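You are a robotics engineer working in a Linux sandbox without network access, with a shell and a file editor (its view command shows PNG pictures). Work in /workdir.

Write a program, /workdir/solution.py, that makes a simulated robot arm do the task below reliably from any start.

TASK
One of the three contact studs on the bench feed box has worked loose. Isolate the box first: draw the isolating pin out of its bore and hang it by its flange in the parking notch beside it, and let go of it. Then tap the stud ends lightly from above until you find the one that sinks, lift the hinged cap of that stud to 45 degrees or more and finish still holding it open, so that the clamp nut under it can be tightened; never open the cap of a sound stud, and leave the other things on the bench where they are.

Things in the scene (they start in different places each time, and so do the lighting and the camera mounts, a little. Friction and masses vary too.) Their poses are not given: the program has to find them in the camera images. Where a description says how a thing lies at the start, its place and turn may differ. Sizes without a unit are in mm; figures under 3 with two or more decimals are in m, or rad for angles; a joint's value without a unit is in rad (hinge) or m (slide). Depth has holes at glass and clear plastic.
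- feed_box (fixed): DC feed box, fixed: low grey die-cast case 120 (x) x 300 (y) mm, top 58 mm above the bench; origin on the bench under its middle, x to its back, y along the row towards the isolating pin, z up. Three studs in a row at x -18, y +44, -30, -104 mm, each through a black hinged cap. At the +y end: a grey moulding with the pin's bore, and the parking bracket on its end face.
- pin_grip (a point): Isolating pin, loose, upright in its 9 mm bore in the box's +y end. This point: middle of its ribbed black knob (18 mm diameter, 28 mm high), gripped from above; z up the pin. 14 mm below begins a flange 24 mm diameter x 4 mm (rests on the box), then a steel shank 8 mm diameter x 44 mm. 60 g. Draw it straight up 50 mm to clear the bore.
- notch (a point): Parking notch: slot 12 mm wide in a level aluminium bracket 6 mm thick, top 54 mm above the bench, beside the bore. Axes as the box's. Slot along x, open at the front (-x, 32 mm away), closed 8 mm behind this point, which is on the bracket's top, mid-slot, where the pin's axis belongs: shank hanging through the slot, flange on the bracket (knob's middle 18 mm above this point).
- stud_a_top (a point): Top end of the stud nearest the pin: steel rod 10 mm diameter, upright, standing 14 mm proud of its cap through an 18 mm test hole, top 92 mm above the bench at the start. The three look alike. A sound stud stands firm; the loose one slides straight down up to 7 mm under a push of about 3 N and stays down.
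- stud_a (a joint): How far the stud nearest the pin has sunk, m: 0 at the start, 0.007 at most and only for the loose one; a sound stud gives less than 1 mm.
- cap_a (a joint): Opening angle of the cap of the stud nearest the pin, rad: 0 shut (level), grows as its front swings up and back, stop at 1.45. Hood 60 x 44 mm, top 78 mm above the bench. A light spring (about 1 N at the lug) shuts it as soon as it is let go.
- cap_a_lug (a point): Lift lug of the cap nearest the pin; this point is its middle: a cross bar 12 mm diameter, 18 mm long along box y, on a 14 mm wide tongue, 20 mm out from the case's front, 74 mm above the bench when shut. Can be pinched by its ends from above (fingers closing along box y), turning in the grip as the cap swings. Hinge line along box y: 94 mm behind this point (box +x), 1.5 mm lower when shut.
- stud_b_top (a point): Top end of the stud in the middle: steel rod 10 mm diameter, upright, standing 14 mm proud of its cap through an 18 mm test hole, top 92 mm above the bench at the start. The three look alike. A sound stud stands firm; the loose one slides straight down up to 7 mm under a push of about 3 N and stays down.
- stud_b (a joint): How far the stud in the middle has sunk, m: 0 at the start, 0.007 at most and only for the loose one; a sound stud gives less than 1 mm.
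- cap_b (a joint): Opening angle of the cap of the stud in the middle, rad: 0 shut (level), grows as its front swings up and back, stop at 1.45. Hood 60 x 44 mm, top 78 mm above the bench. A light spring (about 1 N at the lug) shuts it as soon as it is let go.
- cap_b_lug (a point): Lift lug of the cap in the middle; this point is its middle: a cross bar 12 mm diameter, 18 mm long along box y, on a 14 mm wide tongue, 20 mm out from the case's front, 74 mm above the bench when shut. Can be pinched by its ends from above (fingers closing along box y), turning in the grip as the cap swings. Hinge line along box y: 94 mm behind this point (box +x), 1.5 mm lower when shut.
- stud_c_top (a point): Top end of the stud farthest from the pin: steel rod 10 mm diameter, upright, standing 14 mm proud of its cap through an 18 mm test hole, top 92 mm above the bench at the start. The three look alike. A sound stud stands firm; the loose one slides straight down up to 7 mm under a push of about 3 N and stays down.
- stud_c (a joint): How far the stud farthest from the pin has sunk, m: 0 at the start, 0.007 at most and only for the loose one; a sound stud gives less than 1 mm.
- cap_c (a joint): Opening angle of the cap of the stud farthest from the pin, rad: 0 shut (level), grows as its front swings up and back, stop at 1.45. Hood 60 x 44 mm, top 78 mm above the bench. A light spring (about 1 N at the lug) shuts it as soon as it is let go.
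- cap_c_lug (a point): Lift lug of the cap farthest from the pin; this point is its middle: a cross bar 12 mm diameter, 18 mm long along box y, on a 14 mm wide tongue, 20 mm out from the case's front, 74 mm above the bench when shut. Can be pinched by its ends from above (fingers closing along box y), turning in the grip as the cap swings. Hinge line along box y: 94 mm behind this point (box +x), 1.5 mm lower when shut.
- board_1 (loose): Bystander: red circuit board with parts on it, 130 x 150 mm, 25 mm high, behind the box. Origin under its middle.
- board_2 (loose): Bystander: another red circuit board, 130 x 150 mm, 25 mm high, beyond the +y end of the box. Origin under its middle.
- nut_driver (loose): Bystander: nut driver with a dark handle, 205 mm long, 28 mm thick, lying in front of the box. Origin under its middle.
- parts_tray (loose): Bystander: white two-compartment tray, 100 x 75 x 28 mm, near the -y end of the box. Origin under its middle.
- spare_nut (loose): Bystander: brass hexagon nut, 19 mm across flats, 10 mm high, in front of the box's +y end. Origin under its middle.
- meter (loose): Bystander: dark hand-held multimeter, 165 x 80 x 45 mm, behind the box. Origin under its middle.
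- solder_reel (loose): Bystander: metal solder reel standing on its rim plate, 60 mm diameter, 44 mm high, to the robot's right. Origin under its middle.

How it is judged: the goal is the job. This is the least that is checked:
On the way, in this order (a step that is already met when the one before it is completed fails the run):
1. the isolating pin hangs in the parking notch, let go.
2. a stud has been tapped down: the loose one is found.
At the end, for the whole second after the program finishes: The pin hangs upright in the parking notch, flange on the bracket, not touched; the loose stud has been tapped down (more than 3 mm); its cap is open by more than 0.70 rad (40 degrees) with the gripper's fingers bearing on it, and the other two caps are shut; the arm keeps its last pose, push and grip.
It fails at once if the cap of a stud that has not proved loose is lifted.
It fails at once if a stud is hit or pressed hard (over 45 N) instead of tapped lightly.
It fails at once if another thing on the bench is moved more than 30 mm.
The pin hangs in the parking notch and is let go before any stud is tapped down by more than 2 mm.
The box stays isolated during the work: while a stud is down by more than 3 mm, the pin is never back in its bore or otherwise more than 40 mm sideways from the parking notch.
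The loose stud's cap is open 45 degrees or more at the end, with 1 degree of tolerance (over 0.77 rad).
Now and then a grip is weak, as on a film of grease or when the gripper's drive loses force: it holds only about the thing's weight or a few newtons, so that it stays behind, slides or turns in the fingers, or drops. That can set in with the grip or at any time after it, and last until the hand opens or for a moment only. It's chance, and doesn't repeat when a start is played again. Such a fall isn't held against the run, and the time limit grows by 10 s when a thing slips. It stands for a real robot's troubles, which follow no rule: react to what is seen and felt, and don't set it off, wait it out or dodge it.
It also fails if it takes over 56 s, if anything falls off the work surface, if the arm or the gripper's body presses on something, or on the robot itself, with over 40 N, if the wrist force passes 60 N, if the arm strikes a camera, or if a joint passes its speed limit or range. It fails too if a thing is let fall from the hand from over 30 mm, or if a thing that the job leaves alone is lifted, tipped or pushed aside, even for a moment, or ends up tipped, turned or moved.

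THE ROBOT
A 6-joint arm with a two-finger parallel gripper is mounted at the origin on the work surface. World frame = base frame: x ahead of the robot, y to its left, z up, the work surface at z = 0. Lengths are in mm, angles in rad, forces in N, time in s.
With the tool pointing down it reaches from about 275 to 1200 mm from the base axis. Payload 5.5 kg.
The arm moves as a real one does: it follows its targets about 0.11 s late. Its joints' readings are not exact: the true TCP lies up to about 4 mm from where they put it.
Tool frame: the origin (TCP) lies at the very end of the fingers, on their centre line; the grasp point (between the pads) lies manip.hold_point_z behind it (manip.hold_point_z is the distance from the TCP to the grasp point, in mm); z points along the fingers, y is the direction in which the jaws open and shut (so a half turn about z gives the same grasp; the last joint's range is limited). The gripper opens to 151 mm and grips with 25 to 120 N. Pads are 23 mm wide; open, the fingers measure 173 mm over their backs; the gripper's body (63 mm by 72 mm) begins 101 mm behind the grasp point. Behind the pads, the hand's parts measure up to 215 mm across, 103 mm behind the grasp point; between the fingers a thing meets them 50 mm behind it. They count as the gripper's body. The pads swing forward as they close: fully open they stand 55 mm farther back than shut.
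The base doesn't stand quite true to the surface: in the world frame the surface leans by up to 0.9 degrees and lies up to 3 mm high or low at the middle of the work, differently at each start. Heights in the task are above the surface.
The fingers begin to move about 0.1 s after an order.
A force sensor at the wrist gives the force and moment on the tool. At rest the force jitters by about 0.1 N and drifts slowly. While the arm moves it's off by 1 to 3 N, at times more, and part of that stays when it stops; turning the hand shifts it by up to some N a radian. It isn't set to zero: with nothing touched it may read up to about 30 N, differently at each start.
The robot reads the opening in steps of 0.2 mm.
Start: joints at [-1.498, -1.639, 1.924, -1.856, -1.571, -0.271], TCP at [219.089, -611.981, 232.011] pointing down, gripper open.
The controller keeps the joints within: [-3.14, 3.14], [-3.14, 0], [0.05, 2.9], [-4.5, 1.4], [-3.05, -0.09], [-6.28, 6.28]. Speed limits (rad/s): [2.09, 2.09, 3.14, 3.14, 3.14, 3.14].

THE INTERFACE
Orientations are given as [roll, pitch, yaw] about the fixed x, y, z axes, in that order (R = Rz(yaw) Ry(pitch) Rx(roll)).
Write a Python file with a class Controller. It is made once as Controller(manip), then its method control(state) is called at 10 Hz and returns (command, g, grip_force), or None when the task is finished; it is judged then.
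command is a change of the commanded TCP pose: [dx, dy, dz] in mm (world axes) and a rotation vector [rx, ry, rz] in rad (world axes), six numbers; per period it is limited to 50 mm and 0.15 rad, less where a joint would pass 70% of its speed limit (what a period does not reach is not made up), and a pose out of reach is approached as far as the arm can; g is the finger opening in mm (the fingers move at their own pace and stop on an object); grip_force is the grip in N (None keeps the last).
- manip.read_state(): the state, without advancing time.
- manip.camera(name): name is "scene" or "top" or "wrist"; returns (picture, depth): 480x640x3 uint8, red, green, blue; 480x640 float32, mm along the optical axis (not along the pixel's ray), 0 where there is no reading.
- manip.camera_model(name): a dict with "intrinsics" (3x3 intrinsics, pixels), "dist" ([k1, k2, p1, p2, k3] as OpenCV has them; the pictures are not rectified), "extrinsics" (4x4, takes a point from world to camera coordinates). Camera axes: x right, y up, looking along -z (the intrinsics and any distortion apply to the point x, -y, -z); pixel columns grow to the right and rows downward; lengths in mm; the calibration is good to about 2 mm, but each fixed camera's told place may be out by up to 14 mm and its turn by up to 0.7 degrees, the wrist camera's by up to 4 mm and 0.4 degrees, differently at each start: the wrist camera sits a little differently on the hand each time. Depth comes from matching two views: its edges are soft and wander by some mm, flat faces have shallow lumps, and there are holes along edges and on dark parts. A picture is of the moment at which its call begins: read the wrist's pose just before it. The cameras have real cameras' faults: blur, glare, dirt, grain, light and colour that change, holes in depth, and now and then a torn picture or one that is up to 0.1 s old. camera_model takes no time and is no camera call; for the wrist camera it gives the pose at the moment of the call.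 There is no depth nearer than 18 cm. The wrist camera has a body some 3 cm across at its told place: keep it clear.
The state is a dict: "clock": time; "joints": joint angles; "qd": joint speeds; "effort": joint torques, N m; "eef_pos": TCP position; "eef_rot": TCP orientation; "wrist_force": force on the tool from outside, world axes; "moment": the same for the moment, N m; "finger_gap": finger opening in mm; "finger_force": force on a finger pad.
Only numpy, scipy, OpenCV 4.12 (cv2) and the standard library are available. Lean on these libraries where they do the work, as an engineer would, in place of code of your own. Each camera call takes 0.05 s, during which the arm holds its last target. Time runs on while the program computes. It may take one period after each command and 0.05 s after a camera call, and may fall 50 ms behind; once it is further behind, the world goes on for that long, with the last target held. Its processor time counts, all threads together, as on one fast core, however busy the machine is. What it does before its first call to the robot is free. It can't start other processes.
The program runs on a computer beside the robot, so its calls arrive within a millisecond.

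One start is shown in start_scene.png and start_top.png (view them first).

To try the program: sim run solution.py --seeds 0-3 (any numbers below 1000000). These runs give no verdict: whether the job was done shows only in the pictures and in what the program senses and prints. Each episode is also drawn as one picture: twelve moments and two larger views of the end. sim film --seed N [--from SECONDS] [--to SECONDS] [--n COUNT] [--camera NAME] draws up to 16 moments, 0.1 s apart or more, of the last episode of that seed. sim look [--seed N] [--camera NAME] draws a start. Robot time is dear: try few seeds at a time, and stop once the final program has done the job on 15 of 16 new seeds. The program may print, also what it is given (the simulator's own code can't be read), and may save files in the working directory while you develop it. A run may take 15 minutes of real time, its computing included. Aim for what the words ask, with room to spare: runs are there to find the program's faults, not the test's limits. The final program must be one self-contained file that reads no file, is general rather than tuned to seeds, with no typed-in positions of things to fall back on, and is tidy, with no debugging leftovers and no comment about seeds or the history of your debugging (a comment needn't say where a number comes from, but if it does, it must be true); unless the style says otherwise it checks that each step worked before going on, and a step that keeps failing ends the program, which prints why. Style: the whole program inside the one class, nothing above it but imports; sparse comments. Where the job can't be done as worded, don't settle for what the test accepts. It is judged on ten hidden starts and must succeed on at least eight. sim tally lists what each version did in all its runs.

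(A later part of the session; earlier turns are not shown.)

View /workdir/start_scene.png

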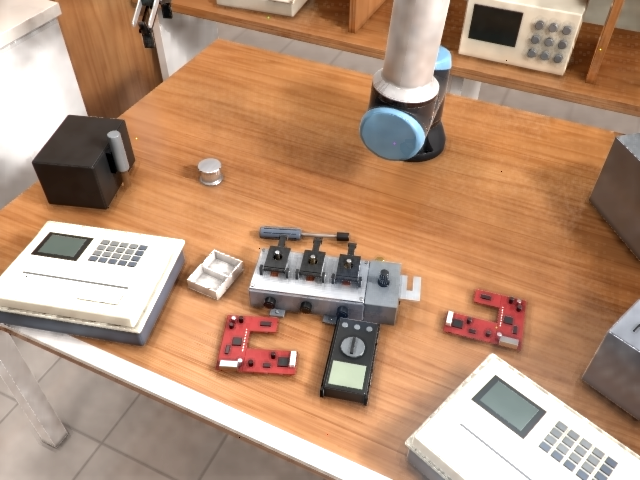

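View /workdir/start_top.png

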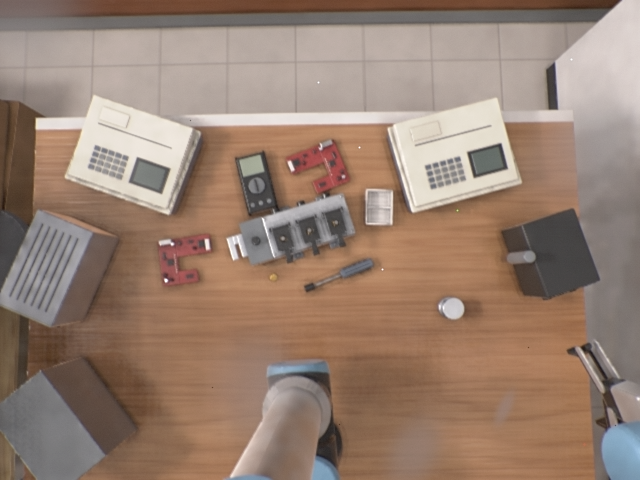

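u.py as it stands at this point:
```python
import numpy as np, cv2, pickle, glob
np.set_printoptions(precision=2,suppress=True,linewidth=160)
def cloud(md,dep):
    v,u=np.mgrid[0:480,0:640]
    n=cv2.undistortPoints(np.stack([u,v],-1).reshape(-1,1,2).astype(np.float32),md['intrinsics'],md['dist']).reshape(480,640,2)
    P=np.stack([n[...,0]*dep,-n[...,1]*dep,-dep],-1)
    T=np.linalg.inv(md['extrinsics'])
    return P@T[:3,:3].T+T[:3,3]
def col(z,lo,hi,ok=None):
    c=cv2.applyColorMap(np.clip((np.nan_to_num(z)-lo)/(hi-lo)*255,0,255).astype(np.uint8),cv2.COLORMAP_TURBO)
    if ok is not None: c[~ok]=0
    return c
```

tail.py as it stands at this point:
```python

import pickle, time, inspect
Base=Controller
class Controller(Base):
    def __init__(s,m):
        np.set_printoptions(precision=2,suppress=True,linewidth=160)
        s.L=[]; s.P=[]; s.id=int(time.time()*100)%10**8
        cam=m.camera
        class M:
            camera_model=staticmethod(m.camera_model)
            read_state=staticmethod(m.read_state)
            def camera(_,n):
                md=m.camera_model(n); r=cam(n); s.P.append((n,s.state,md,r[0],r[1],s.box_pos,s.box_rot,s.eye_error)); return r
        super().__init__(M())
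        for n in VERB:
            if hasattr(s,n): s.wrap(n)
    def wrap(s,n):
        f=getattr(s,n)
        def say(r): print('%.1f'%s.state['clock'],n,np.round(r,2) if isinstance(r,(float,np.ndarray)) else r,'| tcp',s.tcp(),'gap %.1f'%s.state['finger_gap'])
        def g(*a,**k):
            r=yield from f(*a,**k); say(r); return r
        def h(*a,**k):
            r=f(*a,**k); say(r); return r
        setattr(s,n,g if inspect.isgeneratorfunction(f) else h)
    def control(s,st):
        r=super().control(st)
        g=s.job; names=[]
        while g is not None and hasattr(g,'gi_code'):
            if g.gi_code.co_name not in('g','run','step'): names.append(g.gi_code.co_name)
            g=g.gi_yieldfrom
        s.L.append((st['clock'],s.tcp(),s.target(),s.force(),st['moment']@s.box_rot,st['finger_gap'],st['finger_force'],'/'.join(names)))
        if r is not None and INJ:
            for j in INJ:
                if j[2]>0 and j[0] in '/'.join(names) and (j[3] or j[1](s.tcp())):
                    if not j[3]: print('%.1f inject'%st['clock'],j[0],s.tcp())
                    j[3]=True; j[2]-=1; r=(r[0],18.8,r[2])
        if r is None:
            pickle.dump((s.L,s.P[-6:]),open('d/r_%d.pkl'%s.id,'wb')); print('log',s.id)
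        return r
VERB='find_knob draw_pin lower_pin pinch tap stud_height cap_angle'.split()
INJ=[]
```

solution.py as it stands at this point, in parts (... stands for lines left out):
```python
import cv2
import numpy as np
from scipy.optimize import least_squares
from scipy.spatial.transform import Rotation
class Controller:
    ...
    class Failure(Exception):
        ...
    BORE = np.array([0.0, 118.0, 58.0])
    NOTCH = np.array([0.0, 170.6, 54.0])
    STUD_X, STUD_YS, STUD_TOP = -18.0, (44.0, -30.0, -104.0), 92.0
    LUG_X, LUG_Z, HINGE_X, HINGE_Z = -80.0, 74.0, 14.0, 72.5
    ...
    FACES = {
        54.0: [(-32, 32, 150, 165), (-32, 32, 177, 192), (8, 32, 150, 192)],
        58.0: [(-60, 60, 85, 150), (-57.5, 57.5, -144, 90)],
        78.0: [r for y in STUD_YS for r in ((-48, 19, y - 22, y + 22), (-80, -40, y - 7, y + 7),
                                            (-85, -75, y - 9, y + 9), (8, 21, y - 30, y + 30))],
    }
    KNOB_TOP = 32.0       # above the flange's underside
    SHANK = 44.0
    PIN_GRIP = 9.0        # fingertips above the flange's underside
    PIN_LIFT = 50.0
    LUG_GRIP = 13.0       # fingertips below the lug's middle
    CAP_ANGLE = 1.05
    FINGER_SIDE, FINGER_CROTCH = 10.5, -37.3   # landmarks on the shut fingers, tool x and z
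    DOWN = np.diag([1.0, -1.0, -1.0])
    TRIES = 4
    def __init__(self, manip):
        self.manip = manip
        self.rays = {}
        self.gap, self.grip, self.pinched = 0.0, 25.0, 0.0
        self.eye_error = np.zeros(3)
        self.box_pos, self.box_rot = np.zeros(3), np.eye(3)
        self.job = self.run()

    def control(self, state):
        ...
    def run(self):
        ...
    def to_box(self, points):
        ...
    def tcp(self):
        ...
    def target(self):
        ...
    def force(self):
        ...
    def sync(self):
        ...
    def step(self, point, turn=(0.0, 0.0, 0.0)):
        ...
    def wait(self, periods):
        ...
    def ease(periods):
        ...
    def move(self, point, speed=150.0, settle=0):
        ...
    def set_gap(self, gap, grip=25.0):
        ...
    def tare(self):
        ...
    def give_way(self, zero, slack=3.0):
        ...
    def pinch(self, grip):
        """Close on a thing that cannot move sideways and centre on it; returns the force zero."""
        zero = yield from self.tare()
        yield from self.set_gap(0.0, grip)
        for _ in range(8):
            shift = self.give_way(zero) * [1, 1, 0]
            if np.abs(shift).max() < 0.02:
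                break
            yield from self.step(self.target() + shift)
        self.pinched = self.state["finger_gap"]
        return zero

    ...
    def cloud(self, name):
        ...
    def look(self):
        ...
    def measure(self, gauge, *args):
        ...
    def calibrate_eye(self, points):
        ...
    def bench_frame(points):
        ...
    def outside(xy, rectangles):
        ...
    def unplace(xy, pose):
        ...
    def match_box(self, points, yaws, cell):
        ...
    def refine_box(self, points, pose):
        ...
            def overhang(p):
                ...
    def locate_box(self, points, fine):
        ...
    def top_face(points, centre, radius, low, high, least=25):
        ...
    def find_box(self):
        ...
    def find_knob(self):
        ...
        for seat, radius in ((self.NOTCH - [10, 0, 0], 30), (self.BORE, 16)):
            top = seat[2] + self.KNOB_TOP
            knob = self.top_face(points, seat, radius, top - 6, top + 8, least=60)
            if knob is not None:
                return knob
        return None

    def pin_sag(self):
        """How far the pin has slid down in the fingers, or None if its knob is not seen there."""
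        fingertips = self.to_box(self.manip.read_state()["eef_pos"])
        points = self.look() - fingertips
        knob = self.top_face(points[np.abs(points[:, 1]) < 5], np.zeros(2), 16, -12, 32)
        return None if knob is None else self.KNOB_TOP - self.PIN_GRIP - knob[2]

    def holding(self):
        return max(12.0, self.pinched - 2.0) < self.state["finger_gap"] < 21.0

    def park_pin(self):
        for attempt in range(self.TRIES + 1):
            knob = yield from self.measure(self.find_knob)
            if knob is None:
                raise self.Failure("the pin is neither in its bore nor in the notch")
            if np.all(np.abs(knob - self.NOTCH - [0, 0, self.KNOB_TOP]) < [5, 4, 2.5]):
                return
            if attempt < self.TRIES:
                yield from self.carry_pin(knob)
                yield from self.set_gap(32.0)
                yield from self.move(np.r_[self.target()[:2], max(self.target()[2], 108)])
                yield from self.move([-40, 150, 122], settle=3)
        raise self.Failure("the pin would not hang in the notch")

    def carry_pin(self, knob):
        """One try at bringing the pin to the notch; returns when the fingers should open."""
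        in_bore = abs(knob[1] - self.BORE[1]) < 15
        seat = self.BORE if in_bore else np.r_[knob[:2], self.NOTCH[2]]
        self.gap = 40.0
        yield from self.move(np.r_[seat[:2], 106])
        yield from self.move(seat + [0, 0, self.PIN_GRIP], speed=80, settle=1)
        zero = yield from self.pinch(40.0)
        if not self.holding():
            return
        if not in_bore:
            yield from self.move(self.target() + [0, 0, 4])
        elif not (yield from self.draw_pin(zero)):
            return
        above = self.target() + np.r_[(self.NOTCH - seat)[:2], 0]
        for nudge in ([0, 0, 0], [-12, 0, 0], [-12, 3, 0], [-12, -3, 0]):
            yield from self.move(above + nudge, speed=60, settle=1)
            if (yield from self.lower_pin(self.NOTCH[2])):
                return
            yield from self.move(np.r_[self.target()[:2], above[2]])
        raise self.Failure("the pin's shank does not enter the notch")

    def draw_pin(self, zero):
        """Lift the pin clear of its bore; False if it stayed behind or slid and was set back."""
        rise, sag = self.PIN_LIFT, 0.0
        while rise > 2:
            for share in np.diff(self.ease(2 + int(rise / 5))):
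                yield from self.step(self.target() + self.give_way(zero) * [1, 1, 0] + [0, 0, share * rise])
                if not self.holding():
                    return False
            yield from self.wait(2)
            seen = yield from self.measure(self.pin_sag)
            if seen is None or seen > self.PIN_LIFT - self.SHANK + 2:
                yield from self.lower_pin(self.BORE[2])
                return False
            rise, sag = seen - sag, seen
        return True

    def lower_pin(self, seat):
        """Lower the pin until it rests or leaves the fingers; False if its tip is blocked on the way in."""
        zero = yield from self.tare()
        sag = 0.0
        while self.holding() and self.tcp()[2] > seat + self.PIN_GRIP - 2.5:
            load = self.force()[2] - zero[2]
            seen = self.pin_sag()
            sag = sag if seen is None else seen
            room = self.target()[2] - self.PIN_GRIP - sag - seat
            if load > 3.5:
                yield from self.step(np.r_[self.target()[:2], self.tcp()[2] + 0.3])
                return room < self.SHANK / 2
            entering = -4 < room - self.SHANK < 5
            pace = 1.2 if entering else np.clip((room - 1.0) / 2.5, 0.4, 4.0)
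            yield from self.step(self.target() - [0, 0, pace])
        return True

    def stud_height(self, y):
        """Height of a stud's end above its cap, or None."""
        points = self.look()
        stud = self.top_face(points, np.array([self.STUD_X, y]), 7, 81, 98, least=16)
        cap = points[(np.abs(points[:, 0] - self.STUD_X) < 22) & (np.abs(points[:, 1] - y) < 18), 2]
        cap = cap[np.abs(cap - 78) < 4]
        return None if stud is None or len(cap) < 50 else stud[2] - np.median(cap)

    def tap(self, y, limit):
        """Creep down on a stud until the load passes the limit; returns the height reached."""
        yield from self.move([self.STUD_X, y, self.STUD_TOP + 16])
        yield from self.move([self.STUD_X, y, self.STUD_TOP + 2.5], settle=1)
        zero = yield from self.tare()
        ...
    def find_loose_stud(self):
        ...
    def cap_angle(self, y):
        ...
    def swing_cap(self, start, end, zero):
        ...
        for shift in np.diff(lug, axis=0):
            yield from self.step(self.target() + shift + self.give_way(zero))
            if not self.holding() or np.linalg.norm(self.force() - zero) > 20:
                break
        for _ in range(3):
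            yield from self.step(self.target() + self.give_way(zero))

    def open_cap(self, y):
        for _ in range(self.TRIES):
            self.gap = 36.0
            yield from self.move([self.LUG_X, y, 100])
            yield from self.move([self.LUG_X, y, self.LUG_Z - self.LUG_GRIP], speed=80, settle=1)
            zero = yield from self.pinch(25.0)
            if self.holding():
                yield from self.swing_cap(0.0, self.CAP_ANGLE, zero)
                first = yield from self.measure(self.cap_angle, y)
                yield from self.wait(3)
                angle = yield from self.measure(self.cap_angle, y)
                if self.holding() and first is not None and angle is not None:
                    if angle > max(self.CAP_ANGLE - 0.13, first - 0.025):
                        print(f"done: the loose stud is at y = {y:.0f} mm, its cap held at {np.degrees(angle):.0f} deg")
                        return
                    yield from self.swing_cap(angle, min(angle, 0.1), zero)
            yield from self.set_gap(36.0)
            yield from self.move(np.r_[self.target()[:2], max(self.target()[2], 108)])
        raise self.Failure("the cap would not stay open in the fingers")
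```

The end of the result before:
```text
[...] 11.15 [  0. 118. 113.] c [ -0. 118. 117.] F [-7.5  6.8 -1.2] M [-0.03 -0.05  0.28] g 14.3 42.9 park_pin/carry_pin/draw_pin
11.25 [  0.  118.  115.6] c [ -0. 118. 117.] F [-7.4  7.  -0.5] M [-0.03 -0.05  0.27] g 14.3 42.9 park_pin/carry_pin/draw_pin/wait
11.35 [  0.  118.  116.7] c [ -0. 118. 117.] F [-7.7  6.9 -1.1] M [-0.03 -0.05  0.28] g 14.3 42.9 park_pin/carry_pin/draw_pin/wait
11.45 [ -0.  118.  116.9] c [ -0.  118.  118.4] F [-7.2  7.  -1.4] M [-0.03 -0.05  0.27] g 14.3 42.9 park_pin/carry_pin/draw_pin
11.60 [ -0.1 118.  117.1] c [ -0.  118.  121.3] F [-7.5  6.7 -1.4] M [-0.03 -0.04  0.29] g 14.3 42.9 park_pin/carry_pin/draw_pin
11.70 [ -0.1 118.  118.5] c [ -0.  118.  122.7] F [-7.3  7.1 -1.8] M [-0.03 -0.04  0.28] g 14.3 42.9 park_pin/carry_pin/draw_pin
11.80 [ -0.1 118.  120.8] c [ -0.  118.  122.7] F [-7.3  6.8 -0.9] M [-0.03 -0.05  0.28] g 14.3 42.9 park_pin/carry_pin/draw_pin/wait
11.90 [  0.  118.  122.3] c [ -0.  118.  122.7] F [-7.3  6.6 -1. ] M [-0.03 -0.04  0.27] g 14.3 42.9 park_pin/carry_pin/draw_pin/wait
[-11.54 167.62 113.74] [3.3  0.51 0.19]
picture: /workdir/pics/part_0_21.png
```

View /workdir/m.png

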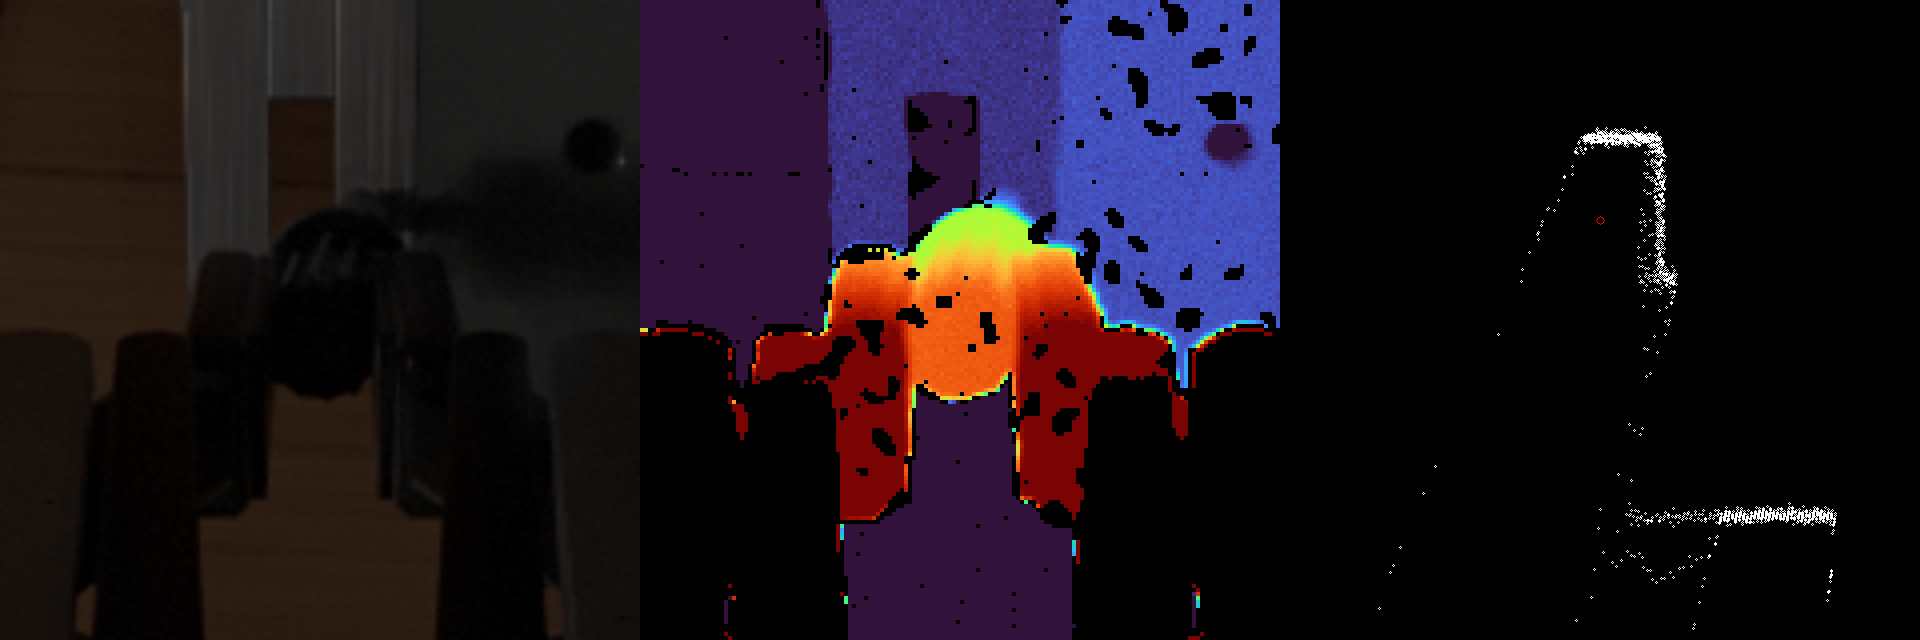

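```bash
cd /workdir; python3 - <<'E'
from u import *
import solution
C=solution.Controller
def lean(Q,r=7):
    k=C.top_face(Q[abs(Q[:,1])<5],np.zeros(2),16,-12,32)
    F=Q[(np.hypot(Q[:,0]-k[0],Q[:,1])<r)&(abs(Q[:,2]-k[2])<3)]
    c=np.linalg.lstsq(np.c_[F[:,:2],np.ones(len(F))],F[:,2],rcond=None)[0]
    G=Q[(abs(Q[:,2]-(k[2]-28))<3)&(np.hypot(Q[:,0]-k[0],Q[:,1])<22)]
    return k,len(F),np.degrees(c[:2]),len(G),np.percentile(G[:,1],[4,96]),np.percentile(G[:,0],96)
L,P=pickle.load(open('d/r_21929188.pkl','rb'))
for n,st,md,im,dep,bp,br,ee in P:
    Q=(cloud(md,dep)[dep>0]-st['eef_pos'])@br-ee*[1,-1,-1]
    print(lean(Q,6))
for f in sorted(glob.glob('d/q_*')):
  for n,st,md,im,dep in pickle.load(open(f,'rb'))[4:]:
    Q=cloud(md,dep)[dep>0]; R=solution.Rotation.from_euler('z',st['eef_rot'][2]).as_matrix()
    c=np.array([527.9,-51.5,0])+solution.Rotation.from_euler('z',-14.4,degrees=True).apply([0,118,68]) if st['eef_rot'][2]<0 else np.array([490.4,138.4,0])+solution.Rotation.from_euler('z',15.5,degrees=True).apply([0,118,68])
    print(lean((Q-c)@R,6)[:3])
E
```

```text
(array([ 0.9 ,  0.14, 16.56]), 327, array([-1.58, -6.28]), 185, array([-10.79,   6.84]), np.float64(11.679990140386918))
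(array([ 1.02, -0.12, 16.57]), 264, array([ 0.34, -8.24]), 186, array([-11.4 ,   7.15]), np.float64(11.669497760680215))
(array([ 0.89,  0.14, 16.47]), 312, array([-0.73, -5.2 ]), 176, array([-11.44,   6.17]), np.float64(11.597984233304048))
(array([ 0.86,  0.45, 16.44]), 249, array([-0.32, -5.23]), 166, array([-10.89,   9.08]), np.float64(11.534338123788888))
(array([ 1.5 ,  0.12, 16.52]), 302, array([-1.38, -5.75]), 159, array([-11.46,   6.81]), np.float64(12.1073289092708))
(array([ 0.77,  0.14, 16.63]), 294, array([-1.47, -6.41]), 189, array([-10.85,   6.45]), np.float64(11.557315991429393))
(array([ 0.26, -0.19, 23.11]), 188, array([0.76, 0.64]))
(array([ 0.63,  0.09, 23.39]), 246, array([1.29, 2.76]))
(array([ 0.24,  0.16, 23.53]), 242, array([-0.74, -0.27]))
(array([-0.4 ,  0.02, 22.52]), 267, array([-0.48, -1.86]))
(array([ 1.63, -0.01, 24.2 ]), 187, array([-0.03,  0.78]))
(array([ 2.82, -0.15, 24.17]), 214, array([-1.5 , -0.84]))
(array([ 2.68,  0.01, 24.22]), 199, array([-2.06, -0.09]))
(array([ 0.66, -0.04, 24.15]), 235, array([-1.33,  0.87]))
```

```bash
cd /workdir; python3 - <<'E'
s=open('solution.py').read()
def rep(a,b):
    global s
    assert s.count(a)==1,a
    s=s.replace(a,b)
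def between(a,b,new):
    global s
    i=s.index(a); j=s.index(b,i) if b else len(s)
    s=s[:i]+new+s[j:]
rep("self.gap, self.grip, self.pinched = 0.0, 25.0, 0.0","self.gap, self.grip = 0.0, 25.0")
rep("""        self.pinched = self.state["finger_gap"]\n""","")
rep("    DOWN = ","    PAD_GIVE = 0.072      # mm of opening per newton of grip\n    DOWN = ")
between("    def pin_sag(","    def park_pin(",'''    def held_knob(self):
        """The points near the fingertips, measured from them, and the top of the knob among them."""
        fingertips = self.to_box(self.manip.read_state()["eef_pos"])
        points = self.look() - fingertips
        points = points[np.abs(points[:, 1]) < 6]
        return points, self.top_face(points[np.abs(points[:, 1]) < 5], np.zeros(2), 16, -12, 32)

    def pin_sag(self):
        """How far the pin has slid down in the fingers, or None if its knob is not seen there."""
        knob = self.held_knob()[1]
        return None if knob is None else self.KNOB_TOP - self.PIN_GRIP - knob[2]

    def pin_lean(self):
        """Sideways run of the held pin's shank per mm of descent, from the slope of the knob's top."""
        slopes = []
        for _ in range(5):
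            points, knob = self.held_knob()
            if knob is None:
                continue
            face = points[(np.hypot(points[:, 0] - knob[0], points[:, 1]) < 6) & (np.abs(points[:, 2] - knob[2]) < 3)]
            if len(face) > 80:
                slopes.append(np.linalg.lstsq(np.c_[face[:, :2], np.ones(len(face))], face[:, 2], rcond=None)[0][:2])
        return np.clip(np.mean(slopes, axis=0), -0.35, 0.35) if slopes else np.zeros(2)

    def holding(self):
        """Knob and lug are both 18 mm across."""
        return 16.0 < self.state["finger_gap"] + self.PAD_GIVE * self.state["finger_force"] < 22.0

    def firm(self):
        return self.holding() and self.state["finger_force"] > 0.4 * self.grip

''')
between("        above = self.target() + np.r_","    def stud_height(",'''        above = self.target() + np.r_[(self.NOTCH - seat)[:2], 0]
        yield from self.move(above, speed=60, settle=1)
        sag = self.pin_sag()
        if sag is not None and sag < 2 and (yield from self.lower_pin(self.NOTCH[2])):
            return
        # A pin that slid may also hang askew: aim its tip at the slot, short of the closed end.
        above[2] += 3
        for nudge in (0, 3, -3, 6, -6):
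            yield from self.move(np.r_[self.target()[:2], above[2]], settle=1)
            if not self.holding():
                return
            lean = self.pin_lean()
            aim = np.array([-3, nudge]) - lean * (self.SHANK + 0.75 * self.KNOB_TOP)
            yield from self.move(above + np.r_[aim, 0], speed=60, settle=1)
            if (yield from self.lower_pin(self.NOTCH[2], lean)):
                return
        raise self.Failure("the pin's shank does not enter the notch")

    def draw_pin(self, zero):
        """Lift the pin clear of its bore; False if it stayed behind or was set back for a fresh grip."""
        clear, sag = self.target()[2] + self.PIN_LIFT, 0.0
        for _ in range(self.TRIES):
            rise = clear + sag - self.target()[2]
            for share in np.diff(self.ease(2 + int(abs(rise) / 5))):
                yield from self.step(self.target() + self.give_way(zero) * [1, 1, 0] + [0, 0, share * rise])
                if not self.holding():
                    return False
            yield from self.wait(2)
            seen = yield from self.measure(self.pin_sag)
            sag = sag if seen is None else seen
            if seen is None or sag > 8 or not self.firm():
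                if (yield from self.lower_pin(self.BORE[2])):
                    return False
            elif self.target()[2] > clear + sag - 2:
                return True
        raise self.Failure("the pin can be neither drawn clear nor set back")

    def lower_pin(self, seat, lean=(0.0, 0.0)):
        """Lower the pin until it rests or leaves the fingers; False if its tip is blocked on the way in."""
        zero = yield from self.tare()
        sag = 0.0
        while self.holding() and self.tcp()[2] > seat + self.PIN_GRIP - 2.5:
            seen = self.pin_sag()
            sag = sag if seen is None else seen
            room = self.target()[2] - self.PIN_GRIP - sag - seat
            if self.force()[2] - zero[2] > 3.5:
                yield from self.step(np.r_[self.target()[:2], self.tcp()[2] + 0.3])
                return room < self.SHANK / 2
            entering = -4 < room - self.SHANK < 5
            pace = 1.2 if entering else np.clip((room - 1.0) / 2.5, 0.4, 4.0)
            yield from self.step(self.target() + pace * np.r_[lean, -1] + self.give_way(zero, 1.5) * [1, 1, 0])
        return True

''')
rep("if angle > max(self.CAP_ANGLE - 0.13, first - 0.025):","if self.firm() and angle > max(self.CAP_ANGLE - 0.13, first - 0.025):")
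open('solution.py','w').write(s)
t=open('tail.py').read()
t=t.replace("r=(r[0],18.8,r[2])","r=(r[0],j[4],r[2])").replace("VERB='","VERB='pin_lean ")
open('tail.py','w').write(t)
E
inj(){ cat solution.py tail.py > inj$1.py; echo "$2" >> inj$1.py; sim run inj$1.py --seeds $1 | cut -c1-130; }
inj 21 "INJ=[['carry_pin/move',lambda p:p[2]>112 and 119<p[1]<140 and abs(p[0])<1,2,False,18.8]]"
inj 24 "INJ=[['carry_pin',lambda p:p[2]>112 and 118.2<p[1]<140 and abs(p[0])<1,25,False,18.0]]"
```

```text
seed 21: ran (30.09 s, 0.14 s of it while the program computed)
  peaks (forces smoothed over 0.04 s; joint_speed as a share of its limit): {'wrist_N': 12.73, 'joint_speed': 0.51}
  printed:
    3.8 find_knob [ -0.06 117.81  90.09] | tcp [-52.8   75.2  143.15] gap 0.0
    5.9 pinch [-3.32  3.38 -0.17] | tcp [  0.17 118.01  67.31] gap 15.1
    7.3 draw_pin True | tcp [ -0.03 117.99 116.96] gap 15.1
    7.6 inject carry_pin/move [ -0.08 120.06 116.93]
    8.7 pin_lean [-0.01 -0.12] | tcp [ -0.06 170.6  119.59] gap 14.6
    12.9 lower_pin True | tcp [ -2.43 172.77  71.02] gap 14.6
    14.6 find_knob [ -3.21 169.58  86.63] | tcp [-39.97 150.04 122.04] gap 32.0
    17.7 tap 89.97 | tcp [-17.9   44.   104.14] gap 0.0
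    22.5 tap 82.77 | tcp [-17.84 -30.02 102.65] gap -0.0
    23.4 stud_height 6.78 | tcp [-80.   -29.99 108.  ] gap 0.0
    25.7 pinch [-3.39  3.06 -0.49] | tcp [-79.97 -29.51  61.19] gap 16.3
    28.4 cap_angle 1.0 | tcp [-32.   -29.7  141.71] gap 16.0
    28.7 cap_angle 0.99 | tcp [-32.05 -29.72 141.67] gap 16.0
    done: the loose stud is at y = -30 mm, its cap held at 57 deg
    log 21982452
seed 21 drawn, picture: /workdir/pics/film_22_21.png
1 run
seed 24: ran (31.17 s, 0.22 s of it while the program computed)
  peaks (forces smoothed over 0.04 s; joint_speed as a share of its limit): {'wrist_N': 14.68, 'joint_speed': 0.44}
  printed:
    3.5 find_knob [ -0.23 117.52  90.17] | tcp [-77.69  79.75 126.85] gap 0.0
    5.7 pinch [-0.45 -1.85  1.8 ] | tcp [  0.26 117.91  67.36] gap 15.1
    7.1 draw_pin True | tcp [ -0.01 118.   116.94] gap 15.1
    7.3 inject carry_pin [ -0.07 118.35 116.94]
    8.5 pin_lean [-0.02 -0.06] | tcp [ -0.03 170.61 119.59] gap 17.9
    12.9 lower_pin True | tcp [ -2.21 171.92  73.98] gap 13.9
    14.6 find_knob [ -2.26 170.5   85.92] | tcp [-39.93 150.   122.04] gap 32.0
    17.4 tap 90.83 | tcp [-17.98  43.99 102.18] gap 0.0
    20.0 tap 91.07 | tcp [-17.98 -29.99 102.32] gap 0.0
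    24.4 tap 84.38 | tcp [ -17.85 -104.08  102.98] gap 0.0
    25.3 stud_height 7.07 | tcp [ -79.97 -104.    108.01] gap 0.0
    26.8 pinch [-0.3  -2.04  2.  ] | tcp [ -79.95 -103.97   61.15] gap 16.3
    29.5 cap_angle 0.99 | tcp [ -31.79 -104.01  141.72] gap 16.3
    29.8 cap_angle 0.99 | tcp [ -31.76 -104.    141.75] gap 16.3
    done: the loose stud is at y = -104 mm, its cap held at 57 deg
    log 21995253
seed 24 drawn, picture: /workdir/pics/film_23_24.png
1 run
```

```bash
cd /workdir; python3 - <<'E'
s=open('solution.py').read()
def rep(a,b):
    global s
    assert s.count(a)==1,a
    s=s.replace(a,b)
rep("< [5, 4, 2.5]","< [3, 3.5, 2.5]")
rep("for nudge in (0, 3, -3, 6, -6):","for nudge in ((-1, 0), (-6, 3), (-6, -3), (-6, 6), (-6, -6)):")
rep("aim = np.array([-3, nudge]) - lean","aim = nudge - lean")
rep("aim its tip at the slot, short of the closed end.\n","aim its tip at the slot, then feel around.\n        print(\"the pin has shifted in the fingers or missed the slot\")\n")
rep("""            if attempt < self.TRIES:
""","""            if attempt < self.TRIES:
                if attempt:
                    print("the pin is not seated in the notch: gripping it again")
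""")
rep("""    def open_cap(self, y):
        for _ in range(self.TRIES):
""","""    def open_cap(self, y):
        for attempt in range(self.TRIES):
            if attempt:
                print("the cap slipped: gripping it again")
""")
rep("""                        print(f"done: the loose stud is at y = {y:.0f} mm, its cap held at {np.degrees(angle):.0f} deg")""",
"""                        name = "abc"[self.STUD_YS.index(y)]
                        print(f"done: stud {name} is loose, its cap held at {np.degrees(angle):.0f} degrees")""")
open('solution.py','w').write(s)
E
sed 's/        yield from self.move(above, speed=60, settle=1)/        yield from self.move(above - [14*in_bore,0,0], speed=60, settle=1)/' solution.py | cat - tail.py > inj25.py; sim run inj25.py --seeds 25 | cut -c1-130; cat solution.py
```

```text
seed 25: ran (38.87 s, 0.17 s of it while the program computed)
  peaks (forces smoothed over 0.04 s; joint_speed as a share of its limit): {'wrist_N': 14.2, 'joint_speed': 0.47}
  printed:
    3.6 find_knob [  0.06 117.37  89.88] | tcp [-76.8   60.45 116.47] gap -0.0
    5.8 pinch [-0.02 -3.45  0.36] | tcp [  0.22 117.97  67.37] gap 15.1
    6.5 draw_pin False | tcp [ -0.   118.02  91.47] gap 3.8
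    8.2 find_knob [  0.9  118.76  89.72] | tcp [-39.95 150.01 122.06] gap 32.0
    the pin is not seated in the notch: gripping it again
    10.0 pinch [-0.04 -3.64  0.16] | tcp [  0.25 117.86  67.4 ] gap 15.1
    11.4 draw_pin True | tcp [ -0.02 118.03 116.95] gap 15.1
    16.9 lower_pin True | tcp [-13.89 170.61  63.29] gap 15.1
    18.6 find_knob [-13.2  170.77  85.61] | tcp [-39.94 150.02 122.05] gap 32.0
    the pin is not seated in the notch: gripping it again
    20.4 pinch [ 0.26 -3.42  0.17] | tcp [-12.87 170.73  63.39] gap 15.1
    22.8 lower_pin True | tcp [  0.12 170.62  63.45] gap 14.8
    24.5 find_knob [ -0.11 170.71  85.63] | tcp [-39.91 149.99 122.09] gap 32.0
    27.5 tap 90.35 | tcp [-17.89  44.01 104.22] gap -0.0
    32.1 tap 83.71 | tcp [-17.83 -30.05 102.84] gap 0.0
    33.0 stud_height 6.79 | tcp [-79.96 -30.01 108.06] gap 0.0
    34.5 pinch [ 0.12 -3.53  0.33] | tcp [-79.95 -30.13  61.21] gap 16.3
    37.2 cap_angle 1.01 | tcp [-31.86 -29.97 141.62] gap 16.3
    37.5 cap_angle 1.01 | tcp [-31.84 -29.98 141.61] gap 16.3
    done: stud b is loose, its cap held at 58 degrees
    log 22009014
seed 25 drawn, picture: /workdir/pics/film_24_25.png
1 run
import cv2
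import numpy as np
from scipy.optimize import least_squares
from scipy.spatial.transform import Rotation


class Controller:
    """Parks the isolating pin, taps the studs and holds the loose stud's cap open."""

    class Failure(Exception):
        pass

    # Geometry in the feed box's own frame, mm.
    BORE = np.array([0.0, 118.0, 58.0])
    NOTCH = np.array([0.0, 170.6, 54.0])
    STUD_X, STUD_YS, STUD_TOP = -18.0, (44.0, -30.0, -104.0), 92.0
    LUG_X, LUG_Z, HINGE_X, HINGE_Z = -80.0, 74.0, 14.0, 72.5
    # Level faces: height -> rectangles (x0, x1, y0, y1).
    FACES = {
        54.0: [(-32, 32, 150, 165), (-32, 32, 177, 192), (8, 32, 150, 192)],
        58.0: [(-60, 60, 85, 150), (-57.5, 57.5, -144, 90)],
        78.0: [r for y in STUD_YS for r in ((-48, 19, y - 22, y + 22), (-80, -40, y - 7, y + 7),
                                            (-85, -75, y - 9, y + 9), (8, 21, y - 30, y + 30))],
    }
    KNOB_TOP = 32.0       # above the flange's underside
    SHANK = 44.0
    PIN_GRIP = 9.0        # fingertips above the flange's underside
    PIN_LIFT = 50.0
    LUG_GRIP = 13.0       # fingertips below the lug's middle
    CAP_ANGLE = 1.05
    FINGER_SIDE, FINGER_CROTCH = 10.5, -37.3   # landmarks on the shut fingers, tool x and z
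    PAD_GIVE = 0.072      # mm of opening per newton of grip
    DOWN = np.diag([1.0, -1.0, -1.0])
    TRIES = 4

    def __init__(self, manip):
        self.manip = manip
        self.rays = {}
        self.gap, self.grip = 0.0, 25.0
        self.eye_error = np.zeros(3)
        self.box_pos, self.box_rot = np.zeros(3), np.eye(3)
        self.job = self.run()

    def control(self, state):
        self.state = state
        try:
            return next(self.job, None)
        except self.Failure as why:
            print(f"stopped at {state['clock']:.1f} s: {why}")
            return None

    def run(self):
        self.sync()
        yield from self.find_box()
        yield from self.park_pin()
        stud_y = yield from self.find_loose_stud()
        yield from self.open_cap(stud_y)

    # ---- motion ----

    def to_box(self, points):
        return (points - self.box_pos) @ self.box_rot

    def tcp(self):
        return self.to_box(self.state["eef_pos"])

    def target(self):
        return self.to_box(self.cmd_pos)

    def force(self):
        return self.state["wrist_force"] @ self.box_rot

    def sync(self):
        self.cmd_pos = np.array(self.state["eef_pos"], float)
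        self.cmd_rot = Rotation.from_euler("xyz", self.state["eef_rot"])

    def step(self, point, turn=(0.0, 0.0, 0.0)):
        world = self.box_pos + self.box_rot @ point
        command = np.r_[world - self.cmd_pos, turn]
        self.cmd_pos = world
        self.cmd_rot = Rotation.from_rotvec(turn) * self.cmd_rot
        yield command, self.gap, self.grip

    def wait(self, periods):
        for _ in range(periods):
            yield from self.step(self.target())

    @staticmethod
    def ease(periods):
        return 0.5 - 0.5 * np.cos(np.linspace(0, np.pi, periods + 1))

    def move(self, point, speed=150.0, settle=0):
        """Smooth straight move in the box frame; the hand ends pointing down, square to the box."""
        start, point = self.target(), np.asarray(point, float)
        turn = (Rotation.from_matrix(self.box_rot @ self.DOWN) * self.cmd_rot.inv()).as_rotvec()
        length = np.linalg.norm(point - start)
        seconds = max(length / speed, np.sqrt(length / 200.0), np.linalg.norm(turn) / 0.7, 0.1)
        shares = self.ease(int(np.ceil(10 * seconds)))
        for before, share in zip(shares, shares[1:]):
            yield from self.step(start + share * (point - start), turn * (share - before))
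        yield from self.wait(settle)

    def set_gap(self, gap, grip=25.0):
        self.gap, self.grip = gap, grip
        yield from self.wait(2)
        for _ in range(15):
            before = self.state["finger_gap"]
            yield from self.wait(1)
            if abs(self.state["finger_gap"] - before) < 0.3:
                return

    def tare(self):
        readings = []
        for _ in range(2):
            yield from self.wait(1)
            readings.append(self.force())
        return np.mean(readings, axis=0)

    def give_way(self, zero, slack=3.0):
        """A small displacement that eases any load beyond the sensor's own error."""
        load = self.force() - zero
        return np.clip(0.02 * (load - np.clip(load, -slack, slack)), -1.0, 1.0)

    def pinch(self, grip):
        """Close on a thing that cannot move sideways and centre on it; returns the force zero."""
        zero = yield from self.tare()
        yield from self.set_gap(0.0, grip)
        for _ in range(8):
            shift = self.give_way(zero) * [1, 1, 0]
            if np.abs(shift).max() < 0.02:
                break
            yield from self.step(self.target() + shift)
        return zero

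    # ---- vision ----

    def cloud(self, name):
        model = self.manip.camera_model(name)
        depth = self.manip.camera(name)[1]
        if name not in self.rays:
            pixels = np.mgrid[0:480, 0:640][::-1].reshape(2, -1).T.astype(np.float32)
            plane = cv2.undistortPoints(pixels[:, None], model["intrinsics"], model["dist"])[:, 0]
            self.rays[name] = np.c_[plane[:, 0], -plane[:, 1], -np.ones(len(plane))].astype(np.float32)
        seen = np.flatnonzero(depth > 0)
        pose = np.linalg.inv(model["extrinsics"])
        points = (self.rays[name][seen] * depth.ravel()[seen, None]) @ pose[:3, :3].T + pose[:3, 3]
        return points - self.cmd_rot.apply(self.eye_error) if name == "wrist" else points

    def look(self):
        return self.to_box(self.cloud("wrist"))

    def measure(self, gauge, *args):
        """Repeat a measurement until a picture yields it."""
        for _ in range(self.TRIES):
            value = gauge(*args)
            if value is not None:
                return value
            yield from self.wait(1)
        return None

    def calibrate_eye(self, points):
        """Find the wrist camera's offset from where it sees the shut fingers."""
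        points = points[np.linalg.norm(points - self.state["eef_pos"], axis=1) < 60]
        x, y, z = ((points - self.state["eef_pos"]) @ self.cmd_rot.as_matrix()).T
        side = (z > -31) & (z < -13) & (np.abs(y) < 20) & (x > 3) & (x < 18)
        if side.sum() < 60:
            return None
        side &= np.abs(x - np.median(x[side])) < 1.5
        dx, dy = np.median(x[side]) - self.FINGER_SIDE, np.percentile(y[side], [4, 96]).mean()
        crotch = (np.abs(y - dy) < 1.5) & (np.abs(x - dx) < 7) & (np.abs(z - self.FINGER_CROTCH) < 8)
        if crotch.sum() < 10:
            return None
        return np.array([dx, dy, np.median(z[crotch]) - self.FINGER_CROTCH])

    @staticmethod
    def bench_frame(points):
        points = points[::7]
        rows = np.c_[points[:, :2], np.ones(len(points))]
        height = points[:, 2] - np.median(points[np.abs(points[:, 2]) < 40, 2])
        for band in (15, 8, 5, 4):
            near = np.abs(height) < band
            plane = np.linalg.lstsq(rows[near], points[near, 2], rcond=None)[0]
            height = points[:, 2] - rows @ plane
        return np.array([0, 0, plane[2]]), Rotation.from_rotvec([plane[1], -plane[0], 0]).as_matrix()

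    @staticmethod
    def outside(xy, rectangles):
        """Signed distance from a union of rectangles."""
        r = np.array(rectangles, float)
        dx = np.maximum(r[:, 0] - xy[:, :1], xy[:, :1] - r[:, 1])
        dy = np.maximum(r[:, 2] - xy[:, 1:], xy[:, 1:] - r[:, 3])
        return (np.hypot(np.maximum(dx, 0), np.maximum(dy, 0)) + np.minimum(np.maximum(dx, dy), 0)).min(axis=1)

    @staticmethod
    def unplace(xy, pose):
        c, s = np.cos(pose[2]), np.sin(pose[2])
        return (xy - pose[:2]) @ np.array([[c, -s], [s, c]])

    def match_box(self, points, yaws, cell):
        """Match the box's height classes to a height map; returns the agreement and (x, y, yaw)."""
        half = int(225 / cell)
        corner = points[:, :2].min(axis=0) - half * cell
        index = np.round((points[:, :2] - corner) / cell).astype(int)
        shape = tuple(index.max(axis=0) + half + 1)
        flat = np.ravel_multi_index(index.T, shape)
        count = np.bincount(flat, minlength=np.prod(shape))
        height = np.bincount(flat, points[:, 2], len(count)) / np.maximum(count, 1)
        found = np.where(count > 0, np.digitize(height, [46, 68, 96]), -1).reshape(shape)
        found = (found[..., None] == np.arange(3)).astype(np.float32)
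        model = np.full((2 * half + 1,) * 2, -1, np.float32)
        grid = (np.indices(model.shape).reshape(2, -1).T - half) * cell
        distance = {z: self.outside(grid, r).reshape(model.shape) for z, r in self.FACES.items()}
        model[np.min(list(distance.values()), axis=0) < 22] = 0
        for z, d in distance.items():
            model[d <= 0] = 1 if z < 68 else 2
        model = (model[..., None] == np.arange(3)).astype(np.float32)
        model /= 3 * model.sum(axis=(0, 1))
        best = (0.0, None)
        for yaw in yaws:
            spin = cv2.getRotationMatrix2D((half, half), np.degrees(yaw), 1.0)
            score = cv2.matchTemplate(found, cv2.warpAffine(model, spin, model.shape[:2]), cv2.TM_CCORR)
            _, value, _, (col, row) = cv2.minMaxLoc(score)
            if value > best[0]:
                best = (value, np.r_[corner + (np.array([row, col]) + half) * cell, yaw])
        return best

    def refine_box(self, points, pose):
        """Centre the model's level faces on the points that lie at their heights."""
        levels = {z: points[np.abs(points[:, 2] - z) < 1.7, :2] for z in self.FACES}
        for reach in (7.0, 2.5):
            rims = {z: xy[np.abs(self.outside(self.unplace(xy, pose), self.FACES[z])) < reach]
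                    for z, xy in levels.items()}
            rims = {z: xy[::1 + len(xy) // 1500] for z, xy in rims.items()}

            def overhang(p):
                return np.concatenate([np.maximum(self.outside(self.unplace(xy, p), self.FACES[z]) + 1.2, 0)
                                       for z, xy in rims.items()])

            pose = least_squares(overhang, pose, x_scale=[1, 1, 0.01], loss="soft_l1", max_nfev=12).x
        return pose

    def locate_box(self, points, fine):
        x, y = points[:, 0], points[:, 1]
        if fine:
            near = np.hypot(x - self.box_pos[0], y - self.box_pos[1]) < 280
            yaws = np.arctan2(self.box_rot[1, 0], self.box_rot[0, 0]) + np.radians(np.arange(-8, 9, 2))
        else:
            near = (x > 250) & (x < 950) & (np.abs(y) < 500)
            yaws = np.radians(np.arange(-60, 61, 4))
        points = points[near & (points[:, 2] > -45) & (points[:, 2] < (108 if fine else 250))]
        if len(points) < 10000:
            return False
        origin, lean = self.bench_frame(points)
        points = (points - origin) @ lean
        agreement, pose = self.match_box(points, yaws, 4.0 if fine else 6.0)
        if agreement < 0.55:
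            return False
        if fine:
            pose = self.refine_box(points, pose)
            origin[2] += np.median(points[np.abs(points[:, 2] - 78) < 2.5, 2]) - 78
        self.box_pos = origin + lean @ np.r_[pose[:2], 0]
        self.box_rot = lean @ Rotation.from_euler("z", pose[2]).as_matrix()
        return True

    @staticmethod
    def top_face(points, centre, radius, low, high, least=25):
        """Middle of the highest level face in a vertical cylinder, or None."""
        points = points[(points[:, 2] > low) & (points[:, 2] < high)]
        points = points[np.linalg.norm(points[:, :2] - centre[:2], axis=1) < radius]
        if len(points) < least:
            return None
        top = np.sort(points[:, 2])[-least // 2]
        face = points[points[:, 2] > top - 2.5]
        return np.r_[np.percentile(face[:, :2], [8, 92], axis=0).mean(axis=0), np.median(face[:, 2])]

    # ---- the job ----

    def find_box(self):
        for name in ("top", "scene") * 2:
            if self.locate_box(self.cloud(name), fine=False):
                break
            yield from self.wait(1)
        else:
            raise self.Failure("the fixed cameras do not show the feed box")
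        yield from self.move([-70, 60, 215], speed=300)
        yield from self.move([-70, 60, 130], settle=4)
        self.sync()
        for _ in range(self.TRIES):
            points = np.vstack([self.cloud("wrist") for _ in range(2)])
            error = self.calibrate_eye(points)
            if error is not None and self.locate_box(points - self.cmd_rot.apply(error), fine=True):
                self.eye_error = error
                return
            yield from self.move(self.target() + [-5, -10, 3], settle=3)
        raise self.Failure("the wrist camera does not show the feed box and the fingers")

    def find_knob(self):
        """Top of the pin's knob, if the pin stands in the bore or hangs in the notch."""
        points = self.look()
        for seat, radius in ((self.NOTCH - [10, 0, 0], 30), (self.BORE, 16)):
            top = seat[2] + self.KNOB_TOP
            knob = self.top_face(points, seat, radius, top - 6, top + 8, least=60)
            if knob is not None:
                return knob
        return None

    def held_knob(self):
        """The points near the fingertips, measured from them, and the top of the knob among them."""
        fingertips = self.to_box(self.manip.read_state()["eef_pos"])
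        points = self.look() - fingertips
        points = points[np.abs(points[:, 1]) < 6]
        return points, self.top_face(points[np.abs(points[:, 1]) < 5], np.zeros(2), 16, -12, 32)

    def pin_sag(self):
        """How far the pin has slid down in the fingers, or None if its knob is not seen there."""
        knob = self.held_knob()[1]
        return None if knob is None else self.KNOB_TOP - self.PIN_GRIP - knob[2]

    def pin_lean(self):
        """Sideways run of the held pin's shank per mm of descent, from the slope of the knob's top."""
        slopes = []
        for _ in range(5):
            points, knob = self.held_knob()
            if knob is None:
                continue
            face = points[(np.hypot(points[:, 0] - knob[0], points[:, 1]) < 6) & (np.abs(points[:, 2] - knob[2]) < 3)]
            if len(face) > 80:
                slopes.append(np.linalg.lstsq(np.c_[face[:, :2], np.ones(len(face))], face[:, 2], rcond=None)[0][:2])
        return np.clip(np.mean(slopes, axis=0), -0.35, 0.35) if slopes else np.zeros(2)

    def holding(self):
        """Knob and lug are both 18 mm across."""
        return 16.0 < self.state["finger_gap"] + self.PAD_GIVE * self.state["finger_force"] < 22.0

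    def firm(self):
        return self.holding() and self.state["finger_force"] > 0.4 * self.grip

    def park_pin(self):
        for attempt in range(self.TRIES + 1):
            knob = yield from self.measure(self.find_knob)
            if knob is None:
                raise self.Failure("the pin is neither in its bore nor in the notch")
            if np.all(np.abs(knob - self.NOTCH - [0, 0, self.KNOB_TOP]) < [3, 3.5, 2.5]):
                return
            if attempt < self.TRIES:
                if attempt:
                    print("the pin is not seated in the notch: gripping it again")
                yield from self.carry_pin(knob)
                yield from self.set_gap(32.0)
                yield from self.move(np.r_[self.target()[:2], max(self.target()[2], 108)])
                yield from self.move([-40, 150, 122], settle=3)
        raise self.Failure("the pin would not hang in the notch")

    def carry_pin(self, knob):
        """One try at bringing the pin to the notch; returns when the fingers should open."""
        in_bore = abs(knob[1] - self.BORE[1]) < 15
        seat = self.BORE if in_bore else np.r_[knob[:2], self.NOTCH[2]]
        self.gap = 40.0
        yield from self.move(np.r_[seat[:2], 106])
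        yield from self.move(seat + [0, 0, self.PIN_GRIP], speed=80, settle=1)
        zero = yield from self.pinch(40.0)
        if not self.holding():
            return
        if not in_bore:
            yield from self.move(self.target() + [0, 0, 4])
        elif not (yield from self.draw_pin(zero)):
            return
        above = self.target() + np.r_[(self.NOTCH - seat)[:2], 0]
        yield from self.move(above, speed=60, settle=1)
        sag = self.pin_sag()
        if sag is not None and sag < 2 and (yield from self.lower_pin(self.NOTCH[2])):
            return
        # A pin that slid may also hang askew: aim its tip at the slot, then feel around.
        print("the pin has shifted in the fingers or missed the slot")
        above[2] += 3
        for nudge in ((-1, 0), (-6, 3), (-6, -3), (-6, 6), (-6, -6)):
            yield from self.move(np.r_[self.target()[:2], above[2]], settle=1)
            if not self.holding():
                return
            lean = self.pin_lean()
            aim = nudge - lean * (self.SHANK + 0.75 * self.KNOB_TOP)
            yield from self.move(above + np.r_[aim, 0], speed=60, settle=1)
            if (yield from self.lower_pin(self.NOTCH[2], lean)):
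                return
        raise self.Failure("the pin's shank does not enter the notch")

    def draw_pin(self, zero):
        """Lift the pin clear of its bore; False if it stayed behind or was set back for a fresh grip."""
        clear, sag = self.target()[2] + self.PIN_LIFT, 0.0
        for _ in range(self.TRIES):
            rise = clear + sag - self.target()[2]
            for share in np.diff(self.ease(2 + int(abs(rise) / 5))):
                yield from self.step(self.target() + self.give_way(zero) * [1, 1, 0] + [0, 0, share * rise])
                if not self.holding():
                    return False
            yield from self.wait(2)
            seen = yield from self.measure(self.pin_sag)
            sag = sag if seen is None else seen
            if seen is None or sag > 8 or not self.firm():
                if (yield from self.lower_pin(self.BORE[2])):
                    return False
            elif self.target()[2] > clear + sag - 2:
                return True
        raise self.Failure("the pin can be neither drawn clear nor set back")

    def lower_pin(self, seat, lean=(0.0, 0.0)):
        """Lower the pin until it rests or leaves the fingers; False if its tip is blocked on the way in."""
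        zero = yield from self.tare()
        sag = 0.0
        while self.holding() and self.tcp()[2] > seat + self.PIN_GRIP - 2.5:
            seen = self.pin_sag()
            sag = sag if seen is None else seen
            room = self.target()[2] - self.PIN_GRIP - sag - seat
            if self.force()[2] - zero[2] > 3.5:
                yield from self.step(np.r_[self.target()[:2], self.tcp()[2] + 0.3])
                return room < self.SHANK / 2
            entering = -4 < room - self.SHANK < 5
            pace = 1.2 if entering else np.clip((room - 1.0) / 2.5, 0.4, 4.0)
            yield from self.step(self.target() + pace * np.r_[lean, -1] + self.give_way(zero, 1.5) * [1, 1, 0])
        return True

    def stud_height(self, y):
        """Height of a stud's end above its cap, or None."""
        points = self.look()
        stud = self.top_face(points, np.array([self.STUD_X, y]), 7, 81, 98, least=16)
        cap = points[(np.abs(points[:, 0] - self.STUD_X) < 22) & (np.abs(points[:, 1] - y) < 18), 2]
        cap = cap[np.abs(cap - 78) < 4]
        return None if stud is None or len(cap) < 50 else stud[2] - np.median(cap)

    def tap(self, y, limit):
        """Creep down on a stud until the load passes the limit; returns the height reached."""
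        yield from self.move([self.STUD_X, y, self.STUD_TOP + 16])
        yield from self.move([self.STUD_X, y, self.STUD_TOP + 2.5], settle=1)
        zero = yield from self.tare()
        while self.force()[2] - zero[2] < limit and self.tcp()[2] > self.STUD_TOP - 11:
            yield from self.step(self.target() - [0, 0, 0.4])
        reached = self.tcp()[2]
        yield from self.move([self.STUD_X, y, self.STUD_TOP + 16])
        return reached

    def find_loose_stud(self):
        self.gap = 0.0
        for limit in (6.0, 12.0):
            for y in self.STUD_YS:
                if (yield from self.tap(y, limit)) > self.STUD_TOP - 4:
                    continue
                yield from self.move([self.LUG_X, y, self.STUD_TOP + 16], settle=3)
                proud = yield from self.measure(self.stud_height, y)
                if proud is not None and proud < 9.5:
                    return y
        raise self.Failure("no stud sank under a tap")

    def cap_angle(self, y):
        """Opening angle of a cap from the top of its hood, or None."""
        points = self.look()
        points = points[(np.abs(np.abs(points[:, 1] - y) - 15) < 5) & (points[:, 2] > 70)]
        ahead, up = self.HINGE_X - points[:, 0], points[:, 2] - self.HINGE_Z
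        radius = np.hypot(ahead, up)
        hood = (radius > 20) & (radius < 55) & (ahead > -5)
        if hood.sum() < 50:
            return None
        return np.median(np.arctan2(up[hood], ahead[hood]) - np.arcsin((78 - self.HINGE_Z) / radius[hood]))

    def swing_cap(self, start, end, zero):
        """Carry the pinched lug along its arc; stops early if it leaves the fingers or binds."""
        arm = np.array([self.LUG_X - self.HINGE_X, 0, self.LUG_Z - self.HINGE_Z])
        lug = Rotation.from_euler("y", start + (end - start) * self.ease(24)).apply(arm)
        for shift in np.diff(lug, axis=0):
            yield from self.step(self.target() + shift + self.give_way(zero))
            if not self.holding() or np.linalg.norm(self.force() - zero) > 20:
                break
        for _ in range(3):
            yield from self.step(self.target() + self.give_way(zero))

    def open_cap(self, y):
        for attempt in range(self.TRIES):
            if attempt:
                print("the cap slipped: gripping it again")
            self.gap = 36.0
            yield from self.move([self.LUG_X, y, 100])
            yield from self.move([self.LUG_X, y, self.LUG_Z - self.LUG_GRIP], speed=80, settle=1)
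            zero = yield from self.pinch(25.0)
            if self.holding():
                yield from self.swing_cap(0.0, self.CAP_ANGLE, zero)
                first = yield from self.measure(self.cap_angle, y)
                yield from self.wait(3)
                angle = yield from self.measure(self.cap_angle, y)
                if self.holding() and first is not None and angle is not None:
                    if self.firm() and angle > max(self.CAP_ANGLE - 0.13, first - 0.025):
                        name = "abc"[self.STUD_YS.index(y)]
                        print(f"done: stud {name} is loose, its cap held at {np.degrees(angle):.0f} degrees")
                        return
                    yield from self.swing_cap(angle, min(angle, 0.1), zero)
            yield from self.set_gap(36.0)
            yield from self.move(np.r_[self.target()[:2], max(self.target()[2], 108)])
        raise self.Failure("the cap would not stay open in the fingers")
```

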